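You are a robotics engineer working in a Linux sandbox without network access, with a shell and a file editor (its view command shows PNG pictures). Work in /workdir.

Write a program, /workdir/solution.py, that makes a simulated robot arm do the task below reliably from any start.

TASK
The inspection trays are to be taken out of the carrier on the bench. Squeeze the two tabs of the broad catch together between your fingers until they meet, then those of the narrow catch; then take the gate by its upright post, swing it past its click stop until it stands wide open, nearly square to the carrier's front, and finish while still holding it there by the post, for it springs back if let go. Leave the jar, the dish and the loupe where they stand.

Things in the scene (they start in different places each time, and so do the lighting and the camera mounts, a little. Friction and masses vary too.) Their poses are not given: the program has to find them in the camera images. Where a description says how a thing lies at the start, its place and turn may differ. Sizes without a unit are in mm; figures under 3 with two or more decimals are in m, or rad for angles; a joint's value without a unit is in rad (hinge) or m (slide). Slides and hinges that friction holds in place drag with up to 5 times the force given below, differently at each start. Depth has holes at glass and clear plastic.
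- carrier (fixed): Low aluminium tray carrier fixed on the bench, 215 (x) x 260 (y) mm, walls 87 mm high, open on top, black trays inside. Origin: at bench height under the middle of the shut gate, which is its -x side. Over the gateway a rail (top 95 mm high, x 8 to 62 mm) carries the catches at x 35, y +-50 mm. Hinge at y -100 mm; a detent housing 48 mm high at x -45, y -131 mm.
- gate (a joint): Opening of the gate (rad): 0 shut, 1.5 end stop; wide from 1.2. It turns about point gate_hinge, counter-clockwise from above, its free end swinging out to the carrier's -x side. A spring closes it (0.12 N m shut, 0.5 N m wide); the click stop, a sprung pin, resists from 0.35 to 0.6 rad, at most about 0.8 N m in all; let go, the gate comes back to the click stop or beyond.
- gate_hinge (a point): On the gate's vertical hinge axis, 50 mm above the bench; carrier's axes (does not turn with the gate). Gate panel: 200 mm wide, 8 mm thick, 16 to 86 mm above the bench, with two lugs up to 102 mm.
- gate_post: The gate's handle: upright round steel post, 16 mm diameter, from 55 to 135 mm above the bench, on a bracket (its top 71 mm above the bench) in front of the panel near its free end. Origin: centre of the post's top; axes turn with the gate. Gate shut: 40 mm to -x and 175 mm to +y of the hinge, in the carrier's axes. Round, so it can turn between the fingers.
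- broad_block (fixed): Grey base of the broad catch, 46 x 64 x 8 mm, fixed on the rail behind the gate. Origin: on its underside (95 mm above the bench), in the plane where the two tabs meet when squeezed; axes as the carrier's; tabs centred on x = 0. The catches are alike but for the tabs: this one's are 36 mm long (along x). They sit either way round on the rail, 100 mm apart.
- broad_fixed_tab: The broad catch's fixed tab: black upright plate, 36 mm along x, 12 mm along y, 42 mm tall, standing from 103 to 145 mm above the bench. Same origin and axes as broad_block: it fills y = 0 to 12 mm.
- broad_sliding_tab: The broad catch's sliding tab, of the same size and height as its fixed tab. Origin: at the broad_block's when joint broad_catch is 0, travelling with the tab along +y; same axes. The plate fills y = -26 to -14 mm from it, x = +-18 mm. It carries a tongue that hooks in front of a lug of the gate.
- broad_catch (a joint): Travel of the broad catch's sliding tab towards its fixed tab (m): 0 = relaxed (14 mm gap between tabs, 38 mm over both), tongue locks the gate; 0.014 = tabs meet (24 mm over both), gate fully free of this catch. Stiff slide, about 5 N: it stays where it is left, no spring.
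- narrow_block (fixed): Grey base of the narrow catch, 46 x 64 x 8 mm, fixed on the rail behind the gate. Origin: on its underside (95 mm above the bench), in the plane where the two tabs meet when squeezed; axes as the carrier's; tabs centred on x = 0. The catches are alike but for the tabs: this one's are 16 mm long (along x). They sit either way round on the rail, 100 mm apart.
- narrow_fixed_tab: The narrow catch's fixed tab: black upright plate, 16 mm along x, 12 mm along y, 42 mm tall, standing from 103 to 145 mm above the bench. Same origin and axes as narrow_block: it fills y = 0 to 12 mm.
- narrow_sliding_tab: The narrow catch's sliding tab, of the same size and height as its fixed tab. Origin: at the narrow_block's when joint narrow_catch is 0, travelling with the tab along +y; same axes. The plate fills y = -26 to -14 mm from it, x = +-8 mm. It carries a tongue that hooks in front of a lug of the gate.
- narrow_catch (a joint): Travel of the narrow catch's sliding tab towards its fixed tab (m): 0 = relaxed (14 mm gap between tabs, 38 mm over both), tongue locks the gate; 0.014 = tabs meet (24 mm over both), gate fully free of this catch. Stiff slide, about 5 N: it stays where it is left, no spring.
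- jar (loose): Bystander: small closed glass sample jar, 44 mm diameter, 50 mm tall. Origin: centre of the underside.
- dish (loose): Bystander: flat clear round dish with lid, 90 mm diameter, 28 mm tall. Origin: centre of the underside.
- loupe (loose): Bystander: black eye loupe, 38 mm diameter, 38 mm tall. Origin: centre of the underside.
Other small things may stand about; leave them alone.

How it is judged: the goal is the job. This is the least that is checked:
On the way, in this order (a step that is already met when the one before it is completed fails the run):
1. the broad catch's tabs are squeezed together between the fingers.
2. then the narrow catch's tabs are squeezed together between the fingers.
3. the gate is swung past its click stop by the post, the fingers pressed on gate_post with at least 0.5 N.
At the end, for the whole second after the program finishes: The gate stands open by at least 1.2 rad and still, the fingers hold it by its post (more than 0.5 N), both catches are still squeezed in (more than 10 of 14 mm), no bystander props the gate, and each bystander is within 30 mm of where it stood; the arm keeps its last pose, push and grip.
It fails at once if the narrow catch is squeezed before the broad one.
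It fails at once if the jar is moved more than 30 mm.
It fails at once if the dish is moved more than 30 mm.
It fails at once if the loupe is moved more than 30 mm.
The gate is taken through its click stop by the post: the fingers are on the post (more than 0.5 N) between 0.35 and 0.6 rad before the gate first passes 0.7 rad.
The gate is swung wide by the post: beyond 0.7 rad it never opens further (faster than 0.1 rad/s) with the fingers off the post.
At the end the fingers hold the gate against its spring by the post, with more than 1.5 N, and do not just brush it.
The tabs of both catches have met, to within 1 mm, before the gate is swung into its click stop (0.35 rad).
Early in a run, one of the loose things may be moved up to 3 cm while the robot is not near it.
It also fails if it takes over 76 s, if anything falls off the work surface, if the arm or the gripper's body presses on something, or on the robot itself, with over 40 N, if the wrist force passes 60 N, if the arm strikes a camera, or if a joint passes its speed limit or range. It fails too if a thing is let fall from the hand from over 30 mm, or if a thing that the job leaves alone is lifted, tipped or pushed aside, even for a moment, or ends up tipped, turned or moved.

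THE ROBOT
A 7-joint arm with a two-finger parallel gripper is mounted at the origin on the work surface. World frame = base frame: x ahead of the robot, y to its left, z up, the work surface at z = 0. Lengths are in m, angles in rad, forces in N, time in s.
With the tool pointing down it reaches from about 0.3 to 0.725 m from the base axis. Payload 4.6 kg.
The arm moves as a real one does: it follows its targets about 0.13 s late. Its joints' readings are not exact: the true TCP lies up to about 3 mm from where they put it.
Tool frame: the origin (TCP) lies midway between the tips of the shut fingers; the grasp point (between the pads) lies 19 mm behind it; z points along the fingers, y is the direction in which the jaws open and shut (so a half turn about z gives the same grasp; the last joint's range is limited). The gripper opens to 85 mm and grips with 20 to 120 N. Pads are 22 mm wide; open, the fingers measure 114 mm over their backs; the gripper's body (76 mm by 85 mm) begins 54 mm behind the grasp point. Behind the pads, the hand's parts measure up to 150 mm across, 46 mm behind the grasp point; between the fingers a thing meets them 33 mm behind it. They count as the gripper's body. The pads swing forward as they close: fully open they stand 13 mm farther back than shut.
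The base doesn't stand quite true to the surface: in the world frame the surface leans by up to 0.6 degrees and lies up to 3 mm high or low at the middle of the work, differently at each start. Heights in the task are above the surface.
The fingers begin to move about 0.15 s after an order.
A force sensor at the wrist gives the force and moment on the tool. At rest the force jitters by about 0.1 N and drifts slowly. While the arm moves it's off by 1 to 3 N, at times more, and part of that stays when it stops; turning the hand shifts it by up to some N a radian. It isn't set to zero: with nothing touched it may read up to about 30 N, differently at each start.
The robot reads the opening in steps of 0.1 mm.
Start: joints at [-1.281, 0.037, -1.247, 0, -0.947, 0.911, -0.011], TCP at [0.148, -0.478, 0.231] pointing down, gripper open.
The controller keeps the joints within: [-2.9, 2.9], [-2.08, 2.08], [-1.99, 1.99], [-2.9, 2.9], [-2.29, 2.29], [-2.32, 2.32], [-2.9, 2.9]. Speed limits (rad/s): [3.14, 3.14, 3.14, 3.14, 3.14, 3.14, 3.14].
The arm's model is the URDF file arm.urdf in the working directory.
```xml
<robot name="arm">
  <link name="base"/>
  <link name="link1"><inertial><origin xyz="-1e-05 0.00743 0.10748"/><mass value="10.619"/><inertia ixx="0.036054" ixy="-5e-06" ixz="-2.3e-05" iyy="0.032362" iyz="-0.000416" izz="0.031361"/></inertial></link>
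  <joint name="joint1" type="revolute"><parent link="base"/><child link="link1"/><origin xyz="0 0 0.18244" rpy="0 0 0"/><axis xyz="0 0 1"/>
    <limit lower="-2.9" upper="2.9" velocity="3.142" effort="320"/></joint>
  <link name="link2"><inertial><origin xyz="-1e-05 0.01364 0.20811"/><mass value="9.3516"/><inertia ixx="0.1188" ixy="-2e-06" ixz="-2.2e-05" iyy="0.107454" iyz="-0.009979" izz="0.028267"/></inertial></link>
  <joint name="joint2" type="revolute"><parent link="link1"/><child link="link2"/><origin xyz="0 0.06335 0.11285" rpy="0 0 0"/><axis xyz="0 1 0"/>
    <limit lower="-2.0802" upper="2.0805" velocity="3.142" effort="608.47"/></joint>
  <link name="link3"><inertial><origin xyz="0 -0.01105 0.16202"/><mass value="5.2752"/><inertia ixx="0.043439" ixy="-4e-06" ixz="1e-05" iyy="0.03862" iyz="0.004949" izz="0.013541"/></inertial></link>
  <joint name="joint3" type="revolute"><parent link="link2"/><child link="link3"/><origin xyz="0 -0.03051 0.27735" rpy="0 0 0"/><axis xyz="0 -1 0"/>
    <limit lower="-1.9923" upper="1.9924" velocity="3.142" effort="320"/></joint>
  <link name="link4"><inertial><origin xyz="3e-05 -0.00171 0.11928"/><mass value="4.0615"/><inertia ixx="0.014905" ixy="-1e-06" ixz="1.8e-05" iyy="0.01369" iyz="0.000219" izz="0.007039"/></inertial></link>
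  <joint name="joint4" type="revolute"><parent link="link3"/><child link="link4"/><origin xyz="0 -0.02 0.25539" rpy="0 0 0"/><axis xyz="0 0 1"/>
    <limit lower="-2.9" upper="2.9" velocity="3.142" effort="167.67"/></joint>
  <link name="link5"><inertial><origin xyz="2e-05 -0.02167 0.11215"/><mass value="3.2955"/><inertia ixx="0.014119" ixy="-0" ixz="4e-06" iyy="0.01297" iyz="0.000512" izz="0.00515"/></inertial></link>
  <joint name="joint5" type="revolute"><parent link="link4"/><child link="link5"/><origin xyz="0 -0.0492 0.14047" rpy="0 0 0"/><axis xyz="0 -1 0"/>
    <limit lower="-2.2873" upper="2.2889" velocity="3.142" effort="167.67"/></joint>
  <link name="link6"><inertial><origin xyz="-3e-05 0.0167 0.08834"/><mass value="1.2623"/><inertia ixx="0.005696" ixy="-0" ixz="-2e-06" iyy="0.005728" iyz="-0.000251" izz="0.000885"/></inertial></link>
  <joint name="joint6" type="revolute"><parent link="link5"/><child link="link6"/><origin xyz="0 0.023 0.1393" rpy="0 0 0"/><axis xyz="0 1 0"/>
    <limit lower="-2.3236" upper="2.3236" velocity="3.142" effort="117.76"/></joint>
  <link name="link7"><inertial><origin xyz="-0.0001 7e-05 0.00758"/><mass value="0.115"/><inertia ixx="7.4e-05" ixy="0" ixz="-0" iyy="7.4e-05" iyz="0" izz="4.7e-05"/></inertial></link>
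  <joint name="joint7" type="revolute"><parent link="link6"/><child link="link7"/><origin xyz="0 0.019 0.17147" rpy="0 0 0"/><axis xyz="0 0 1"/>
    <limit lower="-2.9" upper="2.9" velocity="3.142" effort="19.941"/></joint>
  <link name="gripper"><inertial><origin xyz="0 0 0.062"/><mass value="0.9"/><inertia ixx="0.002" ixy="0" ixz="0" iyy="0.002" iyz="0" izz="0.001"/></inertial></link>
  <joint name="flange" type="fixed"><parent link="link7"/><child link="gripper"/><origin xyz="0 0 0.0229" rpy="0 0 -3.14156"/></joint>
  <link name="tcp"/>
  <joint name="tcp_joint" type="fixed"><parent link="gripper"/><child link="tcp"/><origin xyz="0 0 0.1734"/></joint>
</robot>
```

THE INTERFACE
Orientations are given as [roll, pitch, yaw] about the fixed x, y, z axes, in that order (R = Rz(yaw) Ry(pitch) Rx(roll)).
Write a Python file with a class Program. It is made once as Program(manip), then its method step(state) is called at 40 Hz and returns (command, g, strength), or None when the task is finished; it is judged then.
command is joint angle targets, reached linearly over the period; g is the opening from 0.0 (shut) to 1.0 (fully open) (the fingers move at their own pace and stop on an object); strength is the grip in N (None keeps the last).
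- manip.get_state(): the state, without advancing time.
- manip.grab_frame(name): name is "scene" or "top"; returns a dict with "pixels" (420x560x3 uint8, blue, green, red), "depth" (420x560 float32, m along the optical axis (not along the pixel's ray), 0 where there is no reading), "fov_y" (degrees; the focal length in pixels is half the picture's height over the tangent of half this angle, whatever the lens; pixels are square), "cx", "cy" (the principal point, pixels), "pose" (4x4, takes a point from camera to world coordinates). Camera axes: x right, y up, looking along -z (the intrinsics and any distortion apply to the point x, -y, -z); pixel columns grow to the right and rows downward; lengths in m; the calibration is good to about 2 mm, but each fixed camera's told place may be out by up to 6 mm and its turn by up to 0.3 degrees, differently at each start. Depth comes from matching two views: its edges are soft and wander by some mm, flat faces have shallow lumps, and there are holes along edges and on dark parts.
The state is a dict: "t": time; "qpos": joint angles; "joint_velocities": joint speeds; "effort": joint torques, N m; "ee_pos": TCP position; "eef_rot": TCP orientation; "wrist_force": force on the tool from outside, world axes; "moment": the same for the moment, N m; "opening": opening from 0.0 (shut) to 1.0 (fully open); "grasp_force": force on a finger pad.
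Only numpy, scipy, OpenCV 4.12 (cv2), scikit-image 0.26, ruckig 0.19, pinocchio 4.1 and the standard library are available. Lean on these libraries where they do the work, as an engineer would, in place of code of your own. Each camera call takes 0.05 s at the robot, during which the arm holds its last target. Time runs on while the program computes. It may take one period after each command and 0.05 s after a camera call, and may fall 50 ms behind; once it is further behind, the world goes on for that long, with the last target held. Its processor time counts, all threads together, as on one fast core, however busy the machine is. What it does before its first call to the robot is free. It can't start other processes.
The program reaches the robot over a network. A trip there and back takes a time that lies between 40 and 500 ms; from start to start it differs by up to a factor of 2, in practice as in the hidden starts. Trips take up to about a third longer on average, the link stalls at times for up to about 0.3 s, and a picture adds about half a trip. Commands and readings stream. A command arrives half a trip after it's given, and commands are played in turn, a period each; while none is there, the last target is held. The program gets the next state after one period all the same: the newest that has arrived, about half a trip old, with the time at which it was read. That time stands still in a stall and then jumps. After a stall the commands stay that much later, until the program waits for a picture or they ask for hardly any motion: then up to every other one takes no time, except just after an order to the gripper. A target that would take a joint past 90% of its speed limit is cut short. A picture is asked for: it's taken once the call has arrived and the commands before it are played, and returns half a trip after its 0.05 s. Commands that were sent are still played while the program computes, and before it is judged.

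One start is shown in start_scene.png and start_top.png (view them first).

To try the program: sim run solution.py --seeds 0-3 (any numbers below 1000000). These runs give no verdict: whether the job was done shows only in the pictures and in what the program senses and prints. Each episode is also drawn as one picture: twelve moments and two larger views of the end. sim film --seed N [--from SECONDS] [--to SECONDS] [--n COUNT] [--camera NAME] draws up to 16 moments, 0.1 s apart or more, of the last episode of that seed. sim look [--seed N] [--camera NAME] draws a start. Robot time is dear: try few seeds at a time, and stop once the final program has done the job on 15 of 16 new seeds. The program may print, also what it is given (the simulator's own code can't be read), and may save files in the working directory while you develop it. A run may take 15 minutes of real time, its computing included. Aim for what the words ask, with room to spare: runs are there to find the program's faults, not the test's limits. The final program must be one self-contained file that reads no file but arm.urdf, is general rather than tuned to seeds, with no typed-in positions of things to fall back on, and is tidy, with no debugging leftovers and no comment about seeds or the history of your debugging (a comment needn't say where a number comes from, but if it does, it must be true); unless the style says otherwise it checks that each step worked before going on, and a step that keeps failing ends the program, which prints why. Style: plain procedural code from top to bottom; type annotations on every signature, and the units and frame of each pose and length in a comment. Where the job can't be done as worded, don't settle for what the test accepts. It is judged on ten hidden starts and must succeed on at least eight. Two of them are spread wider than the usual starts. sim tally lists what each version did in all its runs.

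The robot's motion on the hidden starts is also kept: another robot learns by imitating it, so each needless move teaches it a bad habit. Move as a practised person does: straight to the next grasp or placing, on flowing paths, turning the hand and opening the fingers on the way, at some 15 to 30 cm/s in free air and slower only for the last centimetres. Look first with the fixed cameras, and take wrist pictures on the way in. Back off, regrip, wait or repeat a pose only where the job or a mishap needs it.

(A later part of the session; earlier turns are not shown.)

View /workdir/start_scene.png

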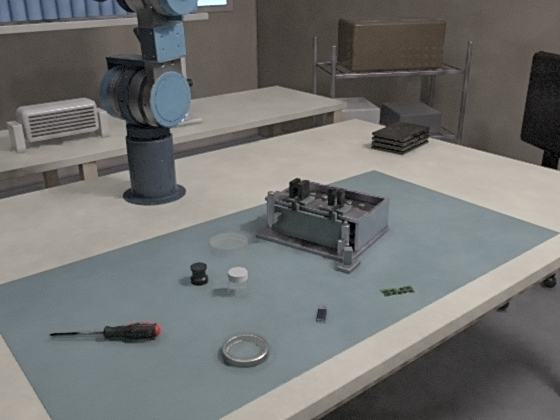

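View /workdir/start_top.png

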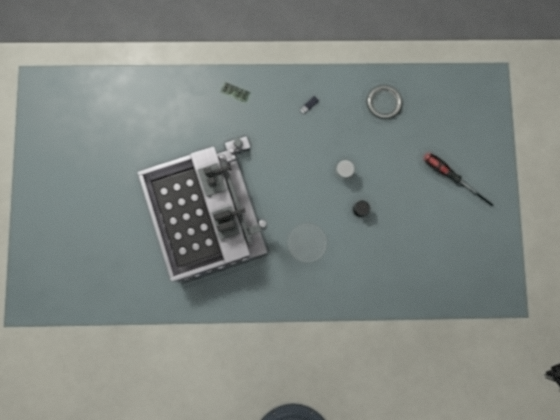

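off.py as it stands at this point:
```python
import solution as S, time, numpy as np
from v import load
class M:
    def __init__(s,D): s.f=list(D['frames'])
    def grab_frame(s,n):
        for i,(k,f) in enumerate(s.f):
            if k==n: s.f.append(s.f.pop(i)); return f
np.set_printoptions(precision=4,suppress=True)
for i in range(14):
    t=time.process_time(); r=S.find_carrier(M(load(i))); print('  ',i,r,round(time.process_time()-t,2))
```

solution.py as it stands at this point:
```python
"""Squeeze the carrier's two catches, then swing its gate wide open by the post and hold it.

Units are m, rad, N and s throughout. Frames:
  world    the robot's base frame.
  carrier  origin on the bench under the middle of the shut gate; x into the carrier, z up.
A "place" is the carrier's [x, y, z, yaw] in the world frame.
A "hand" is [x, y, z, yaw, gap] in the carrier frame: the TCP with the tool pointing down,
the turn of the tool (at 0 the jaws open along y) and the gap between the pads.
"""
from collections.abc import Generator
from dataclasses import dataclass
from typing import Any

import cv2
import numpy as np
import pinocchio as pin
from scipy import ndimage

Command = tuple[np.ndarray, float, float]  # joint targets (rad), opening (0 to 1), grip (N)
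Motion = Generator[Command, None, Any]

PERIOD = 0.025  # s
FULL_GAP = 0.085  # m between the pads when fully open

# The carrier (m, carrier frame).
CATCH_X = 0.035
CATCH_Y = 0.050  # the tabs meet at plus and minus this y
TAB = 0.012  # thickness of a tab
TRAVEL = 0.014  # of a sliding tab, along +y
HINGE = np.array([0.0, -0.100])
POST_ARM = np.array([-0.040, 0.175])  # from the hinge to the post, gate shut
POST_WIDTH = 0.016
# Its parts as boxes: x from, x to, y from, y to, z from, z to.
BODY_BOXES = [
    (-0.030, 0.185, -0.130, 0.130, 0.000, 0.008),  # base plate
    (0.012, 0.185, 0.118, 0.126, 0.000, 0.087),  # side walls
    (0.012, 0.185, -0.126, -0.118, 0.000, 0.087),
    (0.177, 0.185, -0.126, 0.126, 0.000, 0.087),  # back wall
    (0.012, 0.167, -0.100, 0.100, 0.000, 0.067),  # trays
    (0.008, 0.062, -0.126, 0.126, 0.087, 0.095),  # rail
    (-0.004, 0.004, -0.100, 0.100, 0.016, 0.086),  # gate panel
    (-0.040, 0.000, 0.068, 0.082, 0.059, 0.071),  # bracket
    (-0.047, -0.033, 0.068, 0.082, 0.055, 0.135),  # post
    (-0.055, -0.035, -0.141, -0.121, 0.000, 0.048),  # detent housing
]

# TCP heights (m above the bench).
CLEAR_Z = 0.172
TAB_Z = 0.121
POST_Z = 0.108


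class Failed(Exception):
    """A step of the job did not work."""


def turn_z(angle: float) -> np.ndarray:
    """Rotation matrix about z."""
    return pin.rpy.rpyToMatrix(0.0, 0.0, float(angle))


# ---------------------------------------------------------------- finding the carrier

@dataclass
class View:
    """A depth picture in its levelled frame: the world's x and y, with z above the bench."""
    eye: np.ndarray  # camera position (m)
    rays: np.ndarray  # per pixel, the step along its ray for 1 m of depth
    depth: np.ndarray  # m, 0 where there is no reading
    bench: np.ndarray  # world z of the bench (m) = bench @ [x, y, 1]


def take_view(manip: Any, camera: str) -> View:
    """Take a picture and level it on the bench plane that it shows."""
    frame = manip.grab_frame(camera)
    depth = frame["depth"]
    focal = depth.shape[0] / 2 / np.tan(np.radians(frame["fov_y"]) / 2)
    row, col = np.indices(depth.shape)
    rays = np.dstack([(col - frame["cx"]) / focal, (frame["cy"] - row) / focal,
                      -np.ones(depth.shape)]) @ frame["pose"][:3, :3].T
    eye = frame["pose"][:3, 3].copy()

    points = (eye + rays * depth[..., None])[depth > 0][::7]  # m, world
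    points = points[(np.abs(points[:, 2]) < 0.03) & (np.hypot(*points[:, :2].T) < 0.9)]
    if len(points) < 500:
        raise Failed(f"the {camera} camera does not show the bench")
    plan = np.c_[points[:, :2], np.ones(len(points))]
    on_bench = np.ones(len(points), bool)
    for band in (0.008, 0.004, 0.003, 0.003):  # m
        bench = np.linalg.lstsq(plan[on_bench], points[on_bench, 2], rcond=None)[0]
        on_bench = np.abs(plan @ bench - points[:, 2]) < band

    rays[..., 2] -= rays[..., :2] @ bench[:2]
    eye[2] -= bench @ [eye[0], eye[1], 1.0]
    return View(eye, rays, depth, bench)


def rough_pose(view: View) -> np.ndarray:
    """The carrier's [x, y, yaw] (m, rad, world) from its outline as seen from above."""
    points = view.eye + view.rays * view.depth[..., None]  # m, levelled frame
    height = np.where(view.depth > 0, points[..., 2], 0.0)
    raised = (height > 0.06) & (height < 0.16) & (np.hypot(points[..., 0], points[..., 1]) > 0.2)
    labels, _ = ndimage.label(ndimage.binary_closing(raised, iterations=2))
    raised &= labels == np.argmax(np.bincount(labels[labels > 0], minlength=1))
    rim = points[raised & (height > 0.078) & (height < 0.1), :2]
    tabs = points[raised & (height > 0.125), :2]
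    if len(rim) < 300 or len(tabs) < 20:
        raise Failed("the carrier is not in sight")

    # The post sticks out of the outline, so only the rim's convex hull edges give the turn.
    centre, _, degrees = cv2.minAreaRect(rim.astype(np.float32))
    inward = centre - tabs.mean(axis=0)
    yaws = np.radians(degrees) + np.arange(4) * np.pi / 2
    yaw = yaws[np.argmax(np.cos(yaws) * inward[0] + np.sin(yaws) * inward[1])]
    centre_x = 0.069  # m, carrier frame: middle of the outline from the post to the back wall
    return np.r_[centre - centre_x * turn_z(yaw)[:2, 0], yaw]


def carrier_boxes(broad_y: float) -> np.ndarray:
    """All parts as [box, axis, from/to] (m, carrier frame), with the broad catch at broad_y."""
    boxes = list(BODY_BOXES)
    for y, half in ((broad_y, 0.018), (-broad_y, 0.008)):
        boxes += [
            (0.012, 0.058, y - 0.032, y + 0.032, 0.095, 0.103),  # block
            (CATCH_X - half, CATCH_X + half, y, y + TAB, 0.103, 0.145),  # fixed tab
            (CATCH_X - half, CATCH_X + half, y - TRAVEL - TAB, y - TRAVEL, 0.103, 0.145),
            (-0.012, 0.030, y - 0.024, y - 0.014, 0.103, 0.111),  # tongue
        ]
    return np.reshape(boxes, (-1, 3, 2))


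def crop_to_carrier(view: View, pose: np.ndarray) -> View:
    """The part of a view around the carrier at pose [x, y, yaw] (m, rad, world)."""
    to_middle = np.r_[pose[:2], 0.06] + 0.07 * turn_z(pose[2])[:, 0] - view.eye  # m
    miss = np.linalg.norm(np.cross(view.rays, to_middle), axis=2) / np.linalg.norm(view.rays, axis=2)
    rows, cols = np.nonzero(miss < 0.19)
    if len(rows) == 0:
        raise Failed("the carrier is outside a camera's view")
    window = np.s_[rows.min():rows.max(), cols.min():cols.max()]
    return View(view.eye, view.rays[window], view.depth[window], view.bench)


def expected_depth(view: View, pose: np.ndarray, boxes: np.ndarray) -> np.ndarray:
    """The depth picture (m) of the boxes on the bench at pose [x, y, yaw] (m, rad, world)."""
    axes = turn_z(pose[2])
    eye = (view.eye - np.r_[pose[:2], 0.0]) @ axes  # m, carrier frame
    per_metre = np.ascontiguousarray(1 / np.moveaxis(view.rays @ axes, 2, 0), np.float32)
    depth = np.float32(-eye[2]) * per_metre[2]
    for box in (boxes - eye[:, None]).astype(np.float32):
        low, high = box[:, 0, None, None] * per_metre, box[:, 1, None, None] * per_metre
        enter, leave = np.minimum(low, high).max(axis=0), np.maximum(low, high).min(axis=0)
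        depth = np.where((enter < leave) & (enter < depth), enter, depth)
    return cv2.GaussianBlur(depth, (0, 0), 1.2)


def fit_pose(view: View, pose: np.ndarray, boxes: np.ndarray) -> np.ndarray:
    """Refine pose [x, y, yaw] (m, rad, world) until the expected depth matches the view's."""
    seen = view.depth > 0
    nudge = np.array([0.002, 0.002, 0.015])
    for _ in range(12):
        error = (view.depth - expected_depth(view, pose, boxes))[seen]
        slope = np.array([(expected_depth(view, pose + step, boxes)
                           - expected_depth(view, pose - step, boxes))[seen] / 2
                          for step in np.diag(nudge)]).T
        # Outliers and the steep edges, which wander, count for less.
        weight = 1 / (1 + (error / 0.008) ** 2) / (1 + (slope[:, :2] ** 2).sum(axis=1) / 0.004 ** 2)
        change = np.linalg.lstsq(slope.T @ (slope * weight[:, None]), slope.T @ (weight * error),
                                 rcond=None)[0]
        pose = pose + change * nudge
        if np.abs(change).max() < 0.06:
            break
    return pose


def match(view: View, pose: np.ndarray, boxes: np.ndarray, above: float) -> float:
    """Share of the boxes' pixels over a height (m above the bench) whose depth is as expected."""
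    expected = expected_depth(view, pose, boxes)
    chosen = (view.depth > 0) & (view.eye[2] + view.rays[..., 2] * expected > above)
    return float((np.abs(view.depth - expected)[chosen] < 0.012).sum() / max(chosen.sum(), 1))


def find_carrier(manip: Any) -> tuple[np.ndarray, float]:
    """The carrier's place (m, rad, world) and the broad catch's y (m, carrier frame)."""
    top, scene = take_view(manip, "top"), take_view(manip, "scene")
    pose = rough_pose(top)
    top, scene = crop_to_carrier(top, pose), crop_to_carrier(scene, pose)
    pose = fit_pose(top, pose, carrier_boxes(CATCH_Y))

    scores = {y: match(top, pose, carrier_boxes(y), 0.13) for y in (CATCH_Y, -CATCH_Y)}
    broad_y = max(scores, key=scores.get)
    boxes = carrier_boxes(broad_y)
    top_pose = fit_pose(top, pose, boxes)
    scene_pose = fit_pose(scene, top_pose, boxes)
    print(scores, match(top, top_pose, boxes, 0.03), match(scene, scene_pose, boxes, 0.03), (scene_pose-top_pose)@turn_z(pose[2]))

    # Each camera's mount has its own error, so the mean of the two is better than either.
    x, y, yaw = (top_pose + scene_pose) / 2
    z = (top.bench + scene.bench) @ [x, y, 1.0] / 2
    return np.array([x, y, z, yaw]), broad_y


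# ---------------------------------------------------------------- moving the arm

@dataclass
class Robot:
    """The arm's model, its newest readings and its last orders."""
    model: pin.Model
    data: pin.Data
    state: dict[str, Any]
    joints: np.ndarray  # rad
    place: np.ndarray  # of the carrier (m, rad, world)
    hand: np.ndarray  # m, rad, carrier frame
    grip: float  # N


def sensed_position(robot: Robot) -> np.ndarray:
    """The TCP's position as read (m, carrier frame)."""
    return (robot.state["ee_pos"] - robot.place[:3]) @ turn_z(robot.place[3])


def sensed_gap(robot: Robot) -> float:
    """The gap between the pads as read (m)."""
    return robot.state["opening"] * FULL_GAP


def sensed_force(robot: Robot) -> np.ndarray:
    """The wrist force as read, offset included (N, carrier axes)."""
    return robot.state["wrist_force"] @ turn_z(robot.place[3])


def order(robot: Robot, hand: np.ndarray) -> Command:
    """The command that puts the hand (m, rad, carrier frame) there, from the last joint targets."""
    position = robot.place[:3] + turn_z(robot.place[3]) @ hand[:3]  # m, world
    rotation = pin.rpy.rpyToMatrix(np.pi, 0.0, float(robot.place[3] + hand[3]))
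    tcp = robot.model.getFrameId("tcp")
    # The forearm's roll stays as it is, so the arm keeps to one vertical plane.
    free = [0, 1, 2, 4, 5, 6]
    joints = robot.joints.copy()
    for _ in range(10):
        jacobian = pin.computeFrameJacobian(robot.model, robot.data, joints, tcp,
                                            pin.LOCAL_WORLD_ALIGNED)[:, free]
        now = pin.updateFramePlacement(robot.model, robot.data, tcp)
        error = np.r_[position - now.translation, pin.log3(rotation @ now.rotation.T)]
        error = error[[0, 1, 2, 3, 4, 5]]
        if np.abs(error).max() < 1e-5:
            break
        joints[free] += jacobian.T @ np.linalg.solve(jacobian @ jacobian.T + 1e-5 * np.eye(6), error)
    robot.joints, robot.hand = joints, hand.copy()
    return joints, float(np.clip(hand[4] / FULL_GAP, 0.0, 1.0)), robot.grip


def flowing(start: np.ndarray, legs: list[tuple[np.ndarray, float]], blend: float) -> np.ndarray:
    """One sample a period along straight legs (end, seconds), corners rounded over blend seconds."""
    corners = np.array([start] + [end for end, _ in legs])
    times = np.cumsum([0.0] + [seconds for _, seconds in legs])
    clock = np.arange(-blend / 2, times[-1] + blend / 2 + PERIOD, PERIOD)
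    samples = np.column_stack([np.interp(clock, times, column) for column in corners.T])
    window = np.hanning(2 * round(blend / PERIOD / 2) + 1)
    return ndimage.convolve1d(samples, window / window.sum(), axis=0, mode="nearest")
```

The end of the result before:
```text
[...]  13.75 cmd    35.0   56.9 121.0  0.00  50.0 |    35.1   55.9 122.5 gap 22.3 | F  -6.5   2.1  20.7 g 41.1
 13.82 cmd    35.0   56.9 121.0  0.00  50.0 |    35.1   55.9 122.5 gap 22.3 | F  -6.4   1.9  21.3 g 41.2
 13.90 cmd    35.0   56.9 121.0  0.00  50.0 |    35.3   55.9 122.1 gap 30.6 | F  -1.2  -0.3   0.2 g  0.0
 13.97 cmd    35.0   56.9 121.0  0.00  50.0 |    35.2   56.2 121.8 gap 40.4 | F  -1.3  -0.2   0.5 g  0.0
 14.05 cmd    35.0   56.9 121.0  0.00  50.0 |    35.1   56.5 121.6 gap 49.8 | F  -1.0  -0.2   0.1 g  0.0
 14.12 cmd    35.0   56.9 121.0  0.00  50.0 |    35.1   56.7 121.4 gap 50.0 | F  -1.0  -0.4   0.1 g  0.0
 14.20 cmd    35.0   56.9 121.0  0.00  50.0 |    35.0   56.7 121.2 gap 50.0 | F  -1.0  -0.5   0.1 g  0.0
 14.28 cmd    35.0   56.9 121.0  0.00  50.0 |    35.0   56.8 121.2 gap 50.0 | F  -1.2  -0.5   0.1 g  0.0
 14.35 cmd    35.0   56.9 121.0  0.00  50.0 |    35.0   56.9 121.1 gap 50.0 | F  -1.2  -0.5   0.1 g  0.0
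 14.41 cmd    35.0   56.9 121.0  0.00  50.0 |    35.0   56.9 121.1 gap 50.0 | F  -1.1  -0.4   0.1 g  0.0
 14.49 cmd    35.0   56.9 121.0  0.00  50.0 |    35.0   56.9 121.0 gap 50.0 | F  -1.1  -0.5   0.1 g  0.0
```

```bash
cd /workdir; python - <<'E'
s=open('solution.py').read()
a=s.index('def rough_pose'); b=s.index('def carrier_boxes')
s=s[:a]+'''def rough_pose(view: View) -> np.ndarray:
    """The carrier's [x, y, yaw] (m, rad, world) from its rail as seen from above."""
    points = view.eye + view.rays * view.depth[..., None]  # m, levelled frame
    height = np.where(view.depth > 0, points[..., 2], 0.0)
    tall = (height > 0.089) & (height < 0.16)
    solid = ndimage.binary_opening(ndimage.binary_closing(tall, iterations=2), np.ones((9, 9)))
    labels, _ = ndimage.label(solid)
    rail = points[tall & solid & (labels == np.bincount(labels[solid], minlength=1).argmax()), :2]
    if len(rail) < 500:
        raise Failed("the carrier's rail is not in sight")

    middle = np.array(cv2.minAreaRect(rail.astype(np.float32))[0])  # m, world
    across = np.linalg.eigh(np.cov(rail.T))[1][:, 0]
    trays = points[(height > 0.06) & (height < 0.075), :2] - middle
    trays = trays[np.linalg.norm(trays, axis=1) < 0.15]
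    inward = across if (trays @ across).sum() > 0 else -across
    return np.r_[middle - CATCH_X * inward, np.arctan2(inward[1], inward[0])]


'''+s[b:]
a=s.index('def find_carrier')
s=s[:a]+'''def find_carrier(manip: Any) -> tuple[np.ndarray, float]:
    """The carrier's place (m, rad, world) and the broad catch's y (m, carrier frame)."""
    top, scene = take_view(manip, "top"), take_view(manip, "scene")
    pose = rough_pose(top)
    top, scene = crop_to_carrier(top, pose), crop_to_carrier(scene, pose)
    pose = fit_pose(top, pose, carrier_boxes(CATCH_Y))

    scores = {y: match(top, pose, carrier_boxes(y), 0.13) for y in (CATCH_Y, -CATCH_Y)}
    if abs(scores[CATCH_Y] - scores[-CATCH_Y]) < 0.1:
        raise Failed("the broad catch cannot be told from the narrow one")
    broad_y = max(scores, key=scores.get)
    boxes = carrier_boxes(broad_y)
    pose = fit_pose(top, pose, boxes)
    if match(top, pose, boxes, 0.03) < 0.75:
        raise Failed("what the top camera shows does not match the carrier")

    # Each camera's mount has its own error, so the mean of two good fits is better than either.
    second = fit_pose(scene, pose, boxes)
    if match(scene, second, boxes, 0.03) > 0.65 and np.linalg.norm((second - pose)[:2]) < 0.025:
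        pose = (pose + second) / 2
    # The bench lies near z = 0, which counts as a third reading of its height.
    z = (top.bench + scene.bench) @ [pose[0], pose[1], 1.0] / 3
    return np.array([pose[0], pose[1], z, pose[2]]), broad_y


def look(manip: Any) -> tuple[np.ndarray, float]:
    """As find_carrier, with fresh pictures if the first ones will not do."""
    for _ in range(TRIES - 1):
        try:
            return find_carrier(manip)
        except Failed as reason:
            print(f"Looking again: {reason}")
    return find_carrier(manip)


# ---------------------------------------------------------------- moving the arm

@dataclass
class Robot:
    """The arm's model, its newest readings and its last orders."""
    model: pin.Model
    data: pin.Data
    state: dict[str, Any]
    joints: np.ndarray  # rad
    place: np.ndarray  # of the carrier (m, rad, world)
    tool_yaw: float  # of the tool when the hand's yaw is 0 (rad, world)
    hand: np.ndarray  # m, rad, carrier frame
    tare: np.ndarray  # wrist force as read with nothing touched (N, world axes)
    grip: float = LIGHT_GRIP  # N


def sensed_position(robot: Robot) -> np.ndarray:
    """The TCP's position as read (m, carrier frame)."""
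    return (robot.state["ee_pos"] - robot.place[:3]) @ turn_z(robot.place[3])


def sensed_gap(robot: Robot) -> float:
    """The gap between the pads as read (m)."""
    return robot.state["opening"] * FULL_GAP


def sensed_force(robot: Robot) -> np.ndarray:
    """The force on the tool from outside (N, carrier axes)."""
    return (robot.state["wrist_force"] - robot.tare) @ turn_z(robot.place[3])


def shift_carrier(robot: Robot, shift: np.ndarray) -> None:
    """Correct the carrier's place by shift (m, carrier frame); the hand stays where it is."""
    robot.place = robot.place + np.r_[turn_z(robot.place[3]) @ shift, 0.0]
    robot.hand = robot.hand - np.r_[shift, 0.0, 0.0]


def order(robot: Robot, hand: np.ndarray) -> Command:
    """The command that takes the arm on to hand (m, rad, carrier frame)."""
    position = robot.place[:3] + turn_z(robot.place[3]) @ hand[:3]  # m, world
    rotation = pin.rpy.rpyToMatrix(np.pi, 0.0, float(robot.tool_yaw + hand[3]))
    tcp = robot.model.getFrameId("tcp")
    free = [0, 1, 2, 4, 5, 6]  # without the forearm's roll, so the arm keeps to an upright plane
    joints = robot.joints.copy()
    for _ in range(20):
        jacobian = pin.computeFrameJacobian(robot.model, robot.data, joints, tcp,
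                                            pin.LOCAL_WORLD_ALIGNED)[:, free]
        now = pin.updateFramePlacement(robot.model, robot.data, tcp)
        error = np.r_[position - now.translation, pin.log3(rotation @ now.rotation.T)]
        if np.abs(error).max() < 1e-5:
            break
        joints[free] += np.linalg.lstsq(jacobian, error, rcond=1e-3)[0]
    if np.abs(error).max() > 1e-3 or np.any(np.abs(joints) > robot.model.upperPositionLimit - 0.02):
        raise Failed(f"{position.round(3)} is out of reach")
    robot.joints, robot.hand = joints, hand.copy()
    return joints, float(np.clip(hand[4] / FULL_GAP, 0.0, 1.0)), robot.grip


def flowing(start: np.ndarray, legs: list[tuple[np.ndarray, float]], blend: float) -> np.ndarray:
    """One sample a period along straight legs (end, seconds), corners rounded over blend seconds."""
    corners = np.array([start] + [end for end, _ in legs])
    times = np.cumsum([0.0] + [seconds for _, seconds in legs])
    clock = np.arange(-blend / 2, times[-1] + blend / 2 + PERIOD, PERIOD)
    samples = np.column_stack([np.interp(clock, times, column) for column in corners.T])
    window = np.hanning(2 * round(blend / PERIOD / 2) + 1)
    return ndimage.convolve1d(samples, window / window.sum(), axis=0, mode="nearest")


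def give_way(robot: Robot, axes: np.ndarray) -> np.ndarray:
    """One period's step (m, carrier frame) with the wrist force, along the given unit vectors."""
    return axes.T @ (axes @ (YIELD * np.clip(sensed_force(robot), -25.0, 25.0))) * PERIOD


def reach(robot: Robot, goal: np.ndarray) -> Motion:
    """Rise clear of the carrier, cross over and come down to goal (m, rad, carrier frame)."""
    above = np.r_[goal[:2], CLEAR_Z, goal[3:]]
    corners = [above]
    if robot.hand[2] < CLEAR_Z:
        corners.insert(0, np.r_[robot.hand[:2], CLEAR_Z, robot.hand[3:]])
    else:
        # A straight line that passes too near the robot's base is bent outwards.
        base = -robot.place[:2] @ turn_z(robot.place[3])[:2, :2]  # m, carrier frame
        line = above - robot.hand
        share = np.clip((base - robot.hand[:2]) @ line[:2] / (line[:2] @ line[:2]), 0.0, 1.0)
        nearest = robot.hand + share * line
        radius = np.linalg.norm(nearest[:2] - base)
        if radius < BASE_CLEARANCE and 0.0 < share < 1.0:
            nearest[:2] = base + (nearest[:2] - base) * BASE_CLEARANCE / radius
            corners.insert(0, nearest)

    legs = [(end, max(np.linalg.norm((end - start)[:3]) / FREE_SPEED,
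                      abs(end[3] - start[3]) / TURN_SPEED, 0.3))
            for start, end in zip([robot.hand] + corners, corners)]
    legs.append((goal, (CLEAR_Z - goal[2]) / DESCENT_SPEED))
    for hand in flowing(robot.hand, legs, 0.5):
        if sensed_position(robot)[2] > CLEAR_Z - 0.01:
            robot.tare = robot.tare + 0.05 * (robot.state["wrist_force"] - robot.tare)
        yield order(robot, hand)


def feel(robot: Robot, speed: float, least_gap: float) -> Motion:
    """Close at speed (m/s) until a pad touches, before the gap is down to least_gap (m).

    Returns the TCP's position (m, carrier frame) and the gap (m) at the touch.
    """
    robot.grip = LIGHT_GRIP
    untouched = deque([robot.state["wrist_force"]], maxlen=6)  # N, world axes
    while robot.state["grasp_force"] < TOUCH:
        if sensed_gap(robot) < least_gap:
            raise Missed("there is nothing between the fingers")
        untouched.append(robot.state["wrist_force"])
        # The order never runs far ahead of the reading, which stands still when the link stalls.
        gap = max(robot.hand[4] - speed * PERIOD, sensed_gap(robot) - 0.4 * speed)
        yield order(robot, np.r_[robot.hand[:4], min(gap, robot.hand[4])])
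    robot.tare = np.median(untouched, axis=0)
    return sensed_position(robot), sensed_gap(robot)


def clench(robot: Robot, width: float, axes: np.ndarray) -> Motion:
    """Grip something width (m) thick, giving way along axes, and check the gap that is left."""
    gaps = deque(maxlen=4)  # m
    for _ in range(round(2.0 / PERIOD)):
        yield order(robot, np.r_[robot.hand[:3] + give_way(robot, axes), robot.hand[3],
                                 max(min(robot.hand[4], width) - 0.001, width - 0.008)])
        gaps.append(sensed_gap(robot))
        if robot.state["grasp_force"] > 0.75 * robot.grip and len(gaps) == 4 and np.ptp(gaps) < 3e-4:
            break
    if not holding(robot, width):
        raise Missed(f"the fingers stopped {1000 * sensed_gap(robot):.1f} mm apart, "
                     f"pressing with {robot.state['grasp_force']:.0f} N")


def holding(robot: Robot, width: float) -> bool:
    """Whether the fingers press on something width (m) thick; under load the gap reads less."""
    return robot.state["grasp_force"] > 0.4 * robot.grip and -0.004 < sensed_gap(robot) - width < 0.0


def let_go(robot: Robot, gap: float) -> Motion:
    """Order the fingers open to gap (m) and give them their head start on the arm."""
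    for _ in range(4):
        yield order(robot, np.r_[robot.hand[:4], gap])


# ---------------------------------------------------------------- the job

def squeeze_catch(robot: Robot, y: float, doubt: float) -> Motion:
    """Squeeze the catch whose tabs meet at y (m, carrier frame), known to within doubt (m)."""
    # Off centre by the doubt, so that the first touch is on the tab that gives way.
    gap = min(2 * TAB + TRAVEL + 4 * doubt + 0.010, FULL_GAP)
    yield from reach(robot, np.array([CATCH_X, y - TRAVEL / 2 + doubt, TAB_Z, 0.0, gap]))
    position, gap = yield from feel(robot, 0.030, 2 * TAB - 0.003)
    if sensed_force(robot)[1] < 0:
        found_y = position[1] - gap / 2 + TAB + TRAVEL
    else:
        found_y = position[1] + gap / 2 - TAB
    print('tab touch', robot.state['t'], round((found_y-y)*1e3,1), gap, sensed_force(robot).round(1))

    # Lay one pad on the fixed tab and keep it there while the other brings the sliding tab over.
    # The hand rises by as much as the pads swing forward, or they would drag on the tabs.
    robot.grip = SQUEEZE_GRIP
    gap = max(found_y + TAB - (robot.hand[1] - robot.hand[4] / 2), 2 * TAB)
    on_both = np.array([CATCH_X, found_y + TAB - gap / 2, TAB_Z + 0.0004, 0.0, gap])
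    met = np.array([CATCH_X, found_y, TAB_Z + 0.0015, 0.0, 2 * TAB])
    legs = [(on_both, max(abs(robot.hand[4] - gap) / 0.035, 0.1)), (met, 0.7)]
    eased = np.zeros(3)  # m, carrier frame
    for hand in flowing(robot.hand, legs, 0.15):
        eased += give_way(robot, np.eye(3))
        yield order(robot, hand + np.r_[eased, 0.0, 0.0])
    yield from clench(robot, 2 * TAB, np.eye(3))

    # The gripped tabs centre the hand, which fixes the carrier's y better than the cameras do.
    print('met', robot.state['t'], round((sensed_position(robot)[1]-y)*1e3,1), sensed_gap(robot), sensed_force(robot).round(1))
    shift_carrier(robot, np.array([0.0, sensed_position(robot)[1] - y, 0.0]))


def take_post(robot: Robot, doubt: float) -> Motion:
    """Grip the shut gate's post, whose x (carrier frame) is known to within doubt (m)."""
    # The jaws open along the post's way, so that a pad, not friction, drives the gate.
    yaw = np.arctan2(POST_ARM[1], POST_ARM[0]) - np.pi
    outward = -turn_z(yaw)[:, 1]
    post = np.r_[HINGE + POST_ARM, POST_Z]  # m, carrier frame
    # Off centre by the doubt, so that the first touch eases the gate open and does not jam it shut.
    yield from reach(robot, np.r_[post + doubt * outward, yaw, POST_WIDTH + 4 * doubt + 0.010])
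    position, gap = yield from feel(robot, 0.040, POST_WIDTH - 0.003)
    miss = (position - post) @ outward - (gap - POST_WIDTH) / 2  # m, along outward
    print('post touch', robot.state['t'], round(miss*1e3,1), gap, sensed_force(robot).round(1))
    shift_carrier(robot, np.array([miss / outward[0], 0.0, 0.0]))

    robot.grip = POST_GRIP
    yield from clench(robot, POST_WIDTH, np.eye(3))


def gate_angle(position: np.ndarray) -> float:
    """The gate's opening (rad) with its post at position (m, carrier frame)."""
    arm = position[:2] - HINGE
    return float(np.arctan2(POST_ARM[0] * arm[1] - POST_ARM[1] * arm[0], POST_ARM @ arm))


def swing_gate(robot: Robot) -> Motion:
    """Carry the gripped post round the hinge until the gate stands wide open, and keep it there."""
    hinge = np.r_[HINGE, 0.0]  # m, carrier frame
    start = gate_angle(robot.hand)
    angles = flowing(np.array([start]), [(np.array([WIDE_OPEN]), (WIDE_OPEN - start) / SWING_SPEED)], 0.7)
    for step in np.diff(angles[:, 0]):
        arm = turn_z(step) @ (robot.hand[:3] - hinge)
        radial = np.r_[arm[:2], 0.0] / np.linalg.norm(arm[:2])
        position = hinge + arm + give_way(robot, np.array([radial, [0.0, 0.0, 1.0]]))
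        yield order(robot, np.r_[position, robot.hand[3] + step, robot.hand[4]])
        if sensed_gap(robot) < POST_WIDTH - 0.005:
            raise Failed("the post slipped out of the fingers")

    for _ in range(round(1.5 / PERIOD)):
        yield order(robot, robot.hand)
        if np.linalg.norm(sensed_position(robot) - robot.hand[:3]) < 0.003 \\
                and np.abs(robot.state["joint_velocities"]).max() < 0.01:
            break
    angle = gate_angle(sensed_position(robot))
    if not holding(robot, POST_WIDTH) or angle < WIDE_OPEN - 0.1:
        raise Failed(f"the gate is not held wide open; the hand is at {angle:.2f} rad")
    print(f"Done: both catches squeezed, the gate held by its post at {angle:.2f} rad.")


def with_retries(robot: Robot, name: str, step: Callable[[float], Motion], doubt: float) -> Motion:
    """Do step(doubt in m); if its grasp misses, open the fingers and do it again with more doubt."""
    for _ in range(TRIES):
        try:
            yield from step(doubt)
            return
        except Missed as reason:
            print(f"Missed the {name}: {reason}")
            yield from let_go(robot, RELEASE_GAP)
            doubt = CAMERA_DOUBT
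    raise Failed(f"missed the {name} {TRIES} times")


def job(robot: Robot, broad_y: float) -> Motion:
    """The whole task, with the broad catch at broad_y (m, carrier frame)."""
    yield from with_retries(robot, "broad catch", partial(squeeze_catch, robot, broad_y), CAMERA_DOUBT)
    yield from let_go(robot, RELEASE_GAP)
    yield from with_retries(robot, "narrow catch", partial(squeeze_catch, robot, -broad_y), TOUCH_DOUBT)
    yield from let_go(robot, RELEASE_GAP)
    yield from with_retries(robot, "post", partial(take_post, robot), CAMERA_DOUBT)
    yield from swing_gate(robot)


def make_robot(model: pin.Model, state: dict[str, Any], place: np.ndarray) -> Robot:
    """The robot as it stands, tool down, with the carrier at place (m, rad, world)."""
    joints = np.array(state["qpos"])
    # With the tool down, its yaw is joint 1 less joint 7. Of the two ways round for the jaws,
    # take the one that keeps joint 7 nearer its middle while the hand turns with the gate.
    mid_range = np.arctan2(place[1], place[0]) + WIDE_OPEN / 2
    tool_yaw = place[3] + np.pi * round((mid_range - place[3]) / np.pi)
    hand = np.r_[(state["ee_pos"] - place[:3]) @ turn_z(place[3]),
                 joints[0] - joints[6] - tool_yaw, FULL_GAP]
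    return Robot(model, model.createData(), state, joints, place, tool_yaw, hand,
                 np.array(state["wrist_force"]))


class Program:
    """Looks once, then plays the job one command a period."""

    def __init__(self, manip: Any) -> None:
        self.manip = manip
        self.model = pin.buildModelFromUrdf("arm.urdf")
        self.robot: Robot | None = None

    def step(self, state: dict[str, Any]) -> Command | None:
        try:
            if self.robot is None:
                place, broad_y = look(self.manip)
                self.robot = make_robot(self.model, state, place)
                self.motion = job(self.robot, broad_y)
            self.robot.state = state
            if np.linalg.norm(sensed_force(self.robot)) > FORCE_LIMIT:
                raise Failed("the hand is pressing too hard on something")
            return next(self.motion, None)
        except Failed as reason:
            print(f"Stopped: {reason}.")
            return None
'''
s=s.replace('''from collections.abc import Generator
from dataclasses import dataclass
''','''from collections import deque
from collections.abc import Callable, Generator
from dataclasses import dataclass
from functools import partial
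''')
s=s.replace('''POST_Z = 0.108

''','''POST_Z = 0.108

BASE_CLEARANCE = 0.36  # m, least distance of the TCP from the base's axis on the way over
RELEASE_GAP = 0.056  # m
WIDE_OPEN = 1.42  # rad, a little short of the gate's end stop
CAMERA_DOUBT = 0.008  # m, how far off a position from the cameras may be
TOUCH_DOUBT = 0.002  # m, the same for one found by touch
TRIES = 3

FREE_SPEED = 0.27  # m/s
DESCENT_SPEED = 0.10  # m/s
TURN_SPEED = 1.5  # rad/s of the hand
SWING_SPEED = 0.8  # rad/s of the gate
YIELD = np.array([0.25e-3, 0.25e-3, 0.10e-3])  # m/s per N of wrist force, carrier axes

TOUCH = 0.15  # N on a pad
LIGHT_GRIP = 20.0  # N
POST_GRIP = 25.0  # N
SQUEEZE_GRIP = 45.0  # N; a slide drags with up to 25 N
FORCE_LIMIT = 45.0  # N at the wrist

''')
s=s.replace('''    """A step of the job did not work."""
''','''    """The job cannot go on."""


class Missed(Exception):
    """A grasp did not work and may be tried again."""
''')
open('solution.py','w').write(s)
E
OMP_NUM_THREADS=1 OPENBLAS_NUM_THREADS=1 python off.py; cat solution.py log.txt > dev.py; sim run dev.py --seeds 0-1
```

```text
   0 (array([0.5957, 0.1279, 0.0074, 1.2384]), 0.05) 0.24
   1 (array([ 0.5442,  0.1461, -0.001 ,  1.6608]), 0.05) 0.23
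   2 (array([0.5348, 0.1495, 0.0025, 1.6567]), 0.05) 0.22
   3 (array([ 0.5993,  0.0324, -0.0018,  1.1522]), 0.05) 0.28
   4 (array([0.5765, 0.1807, 0.0035, 1.5497]), 0.05) 0.21
   5 (array([ 0.5716,  0.1517, -0.0001,  1.4728]), -0.05) 0.17
   6 (array([0.5501, 0.2416, 0.0044, 1.6563]), 0.05) 0.26
   7 (array([0.5596, 0.214 , 0.0012, 1.4667]), -0.05) 0.22
   8 (array([ 0.4781,  0.3529, -0.0021,  1.921 ]), -0.05) 0.24
   9 (array([ 0.5682,  0.1592, -0.0001,  1.5279]), -0.05) 0.23
   10 (array([ 0.6238, -0.0221,  0.001 ,  0.9817]), 0.05) 0.33
   11 (array([ 0.6441,  0.0491, -0.001 ,  0.7512]), -0.05) 0.25
   12 (array([ 0.6265,  0.1606, -0.0019,  0.8904]), 0.05) 0.22
   13 (array([0.5525, 0.2838, 0.0021, 1.4578]), 0.05) 0.28
seed 0: ran (11.86 s, 0.21 s of it while the program computed)
  peaks (forces smoothed over 0.04 s; joint_speed as a share of its limit): {'wrist_N': 44.49, 'joint_speed': 0.26}
  printed:
    tab touch 6.0333 7.0 0.03971610070257611 [-2.6 -4.6  4.9]
    met 7.4083 6.0 0.022173653395784546 [0.9 3.3 7.1]
    tab touch 10.1667 2.8 0.03634795081967214 [-0.8 -4.6  4.9]
    Stopped: the hand is pressing too hard on something.
    /workdir/logs/1799221780.961.pkl
seed 1: ran (19.0 s, 0.17 s of it while the program computed)
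  peaks (forces smoothed over 0.04 s; joint_speed as a share of its limit): {'wrist_N': 30.89, 'joint_speed': 0.44}
  printed:
    tab touch 5.5917 2.8 0.0482768149882904 [-0.  -1.7  2.4]
    met 7.0583 0.8 0.02231399297423888 [1.2 1.1 9.6]
    tab touch 9.6917 1.3 0.03929508196721312 [-0.1 -0.6  1. ]
    met 11.0667 0.0 0.02231399297423888 [-2.2  1.3 10.1]
    post touch 14.5333 1.9 0.028208255269320845 [1.  0.3 0.5]
    Done: both catches squeezed, the gate held by its post at 1.41 rad.
    /workdir/logs/1799221787.687.pkl
seed 0 drawn, picture: /workdir/pics/film_17_0.png
seed 1 drawn, picture: /workdir/pics/film_17_1.png
2 run
```

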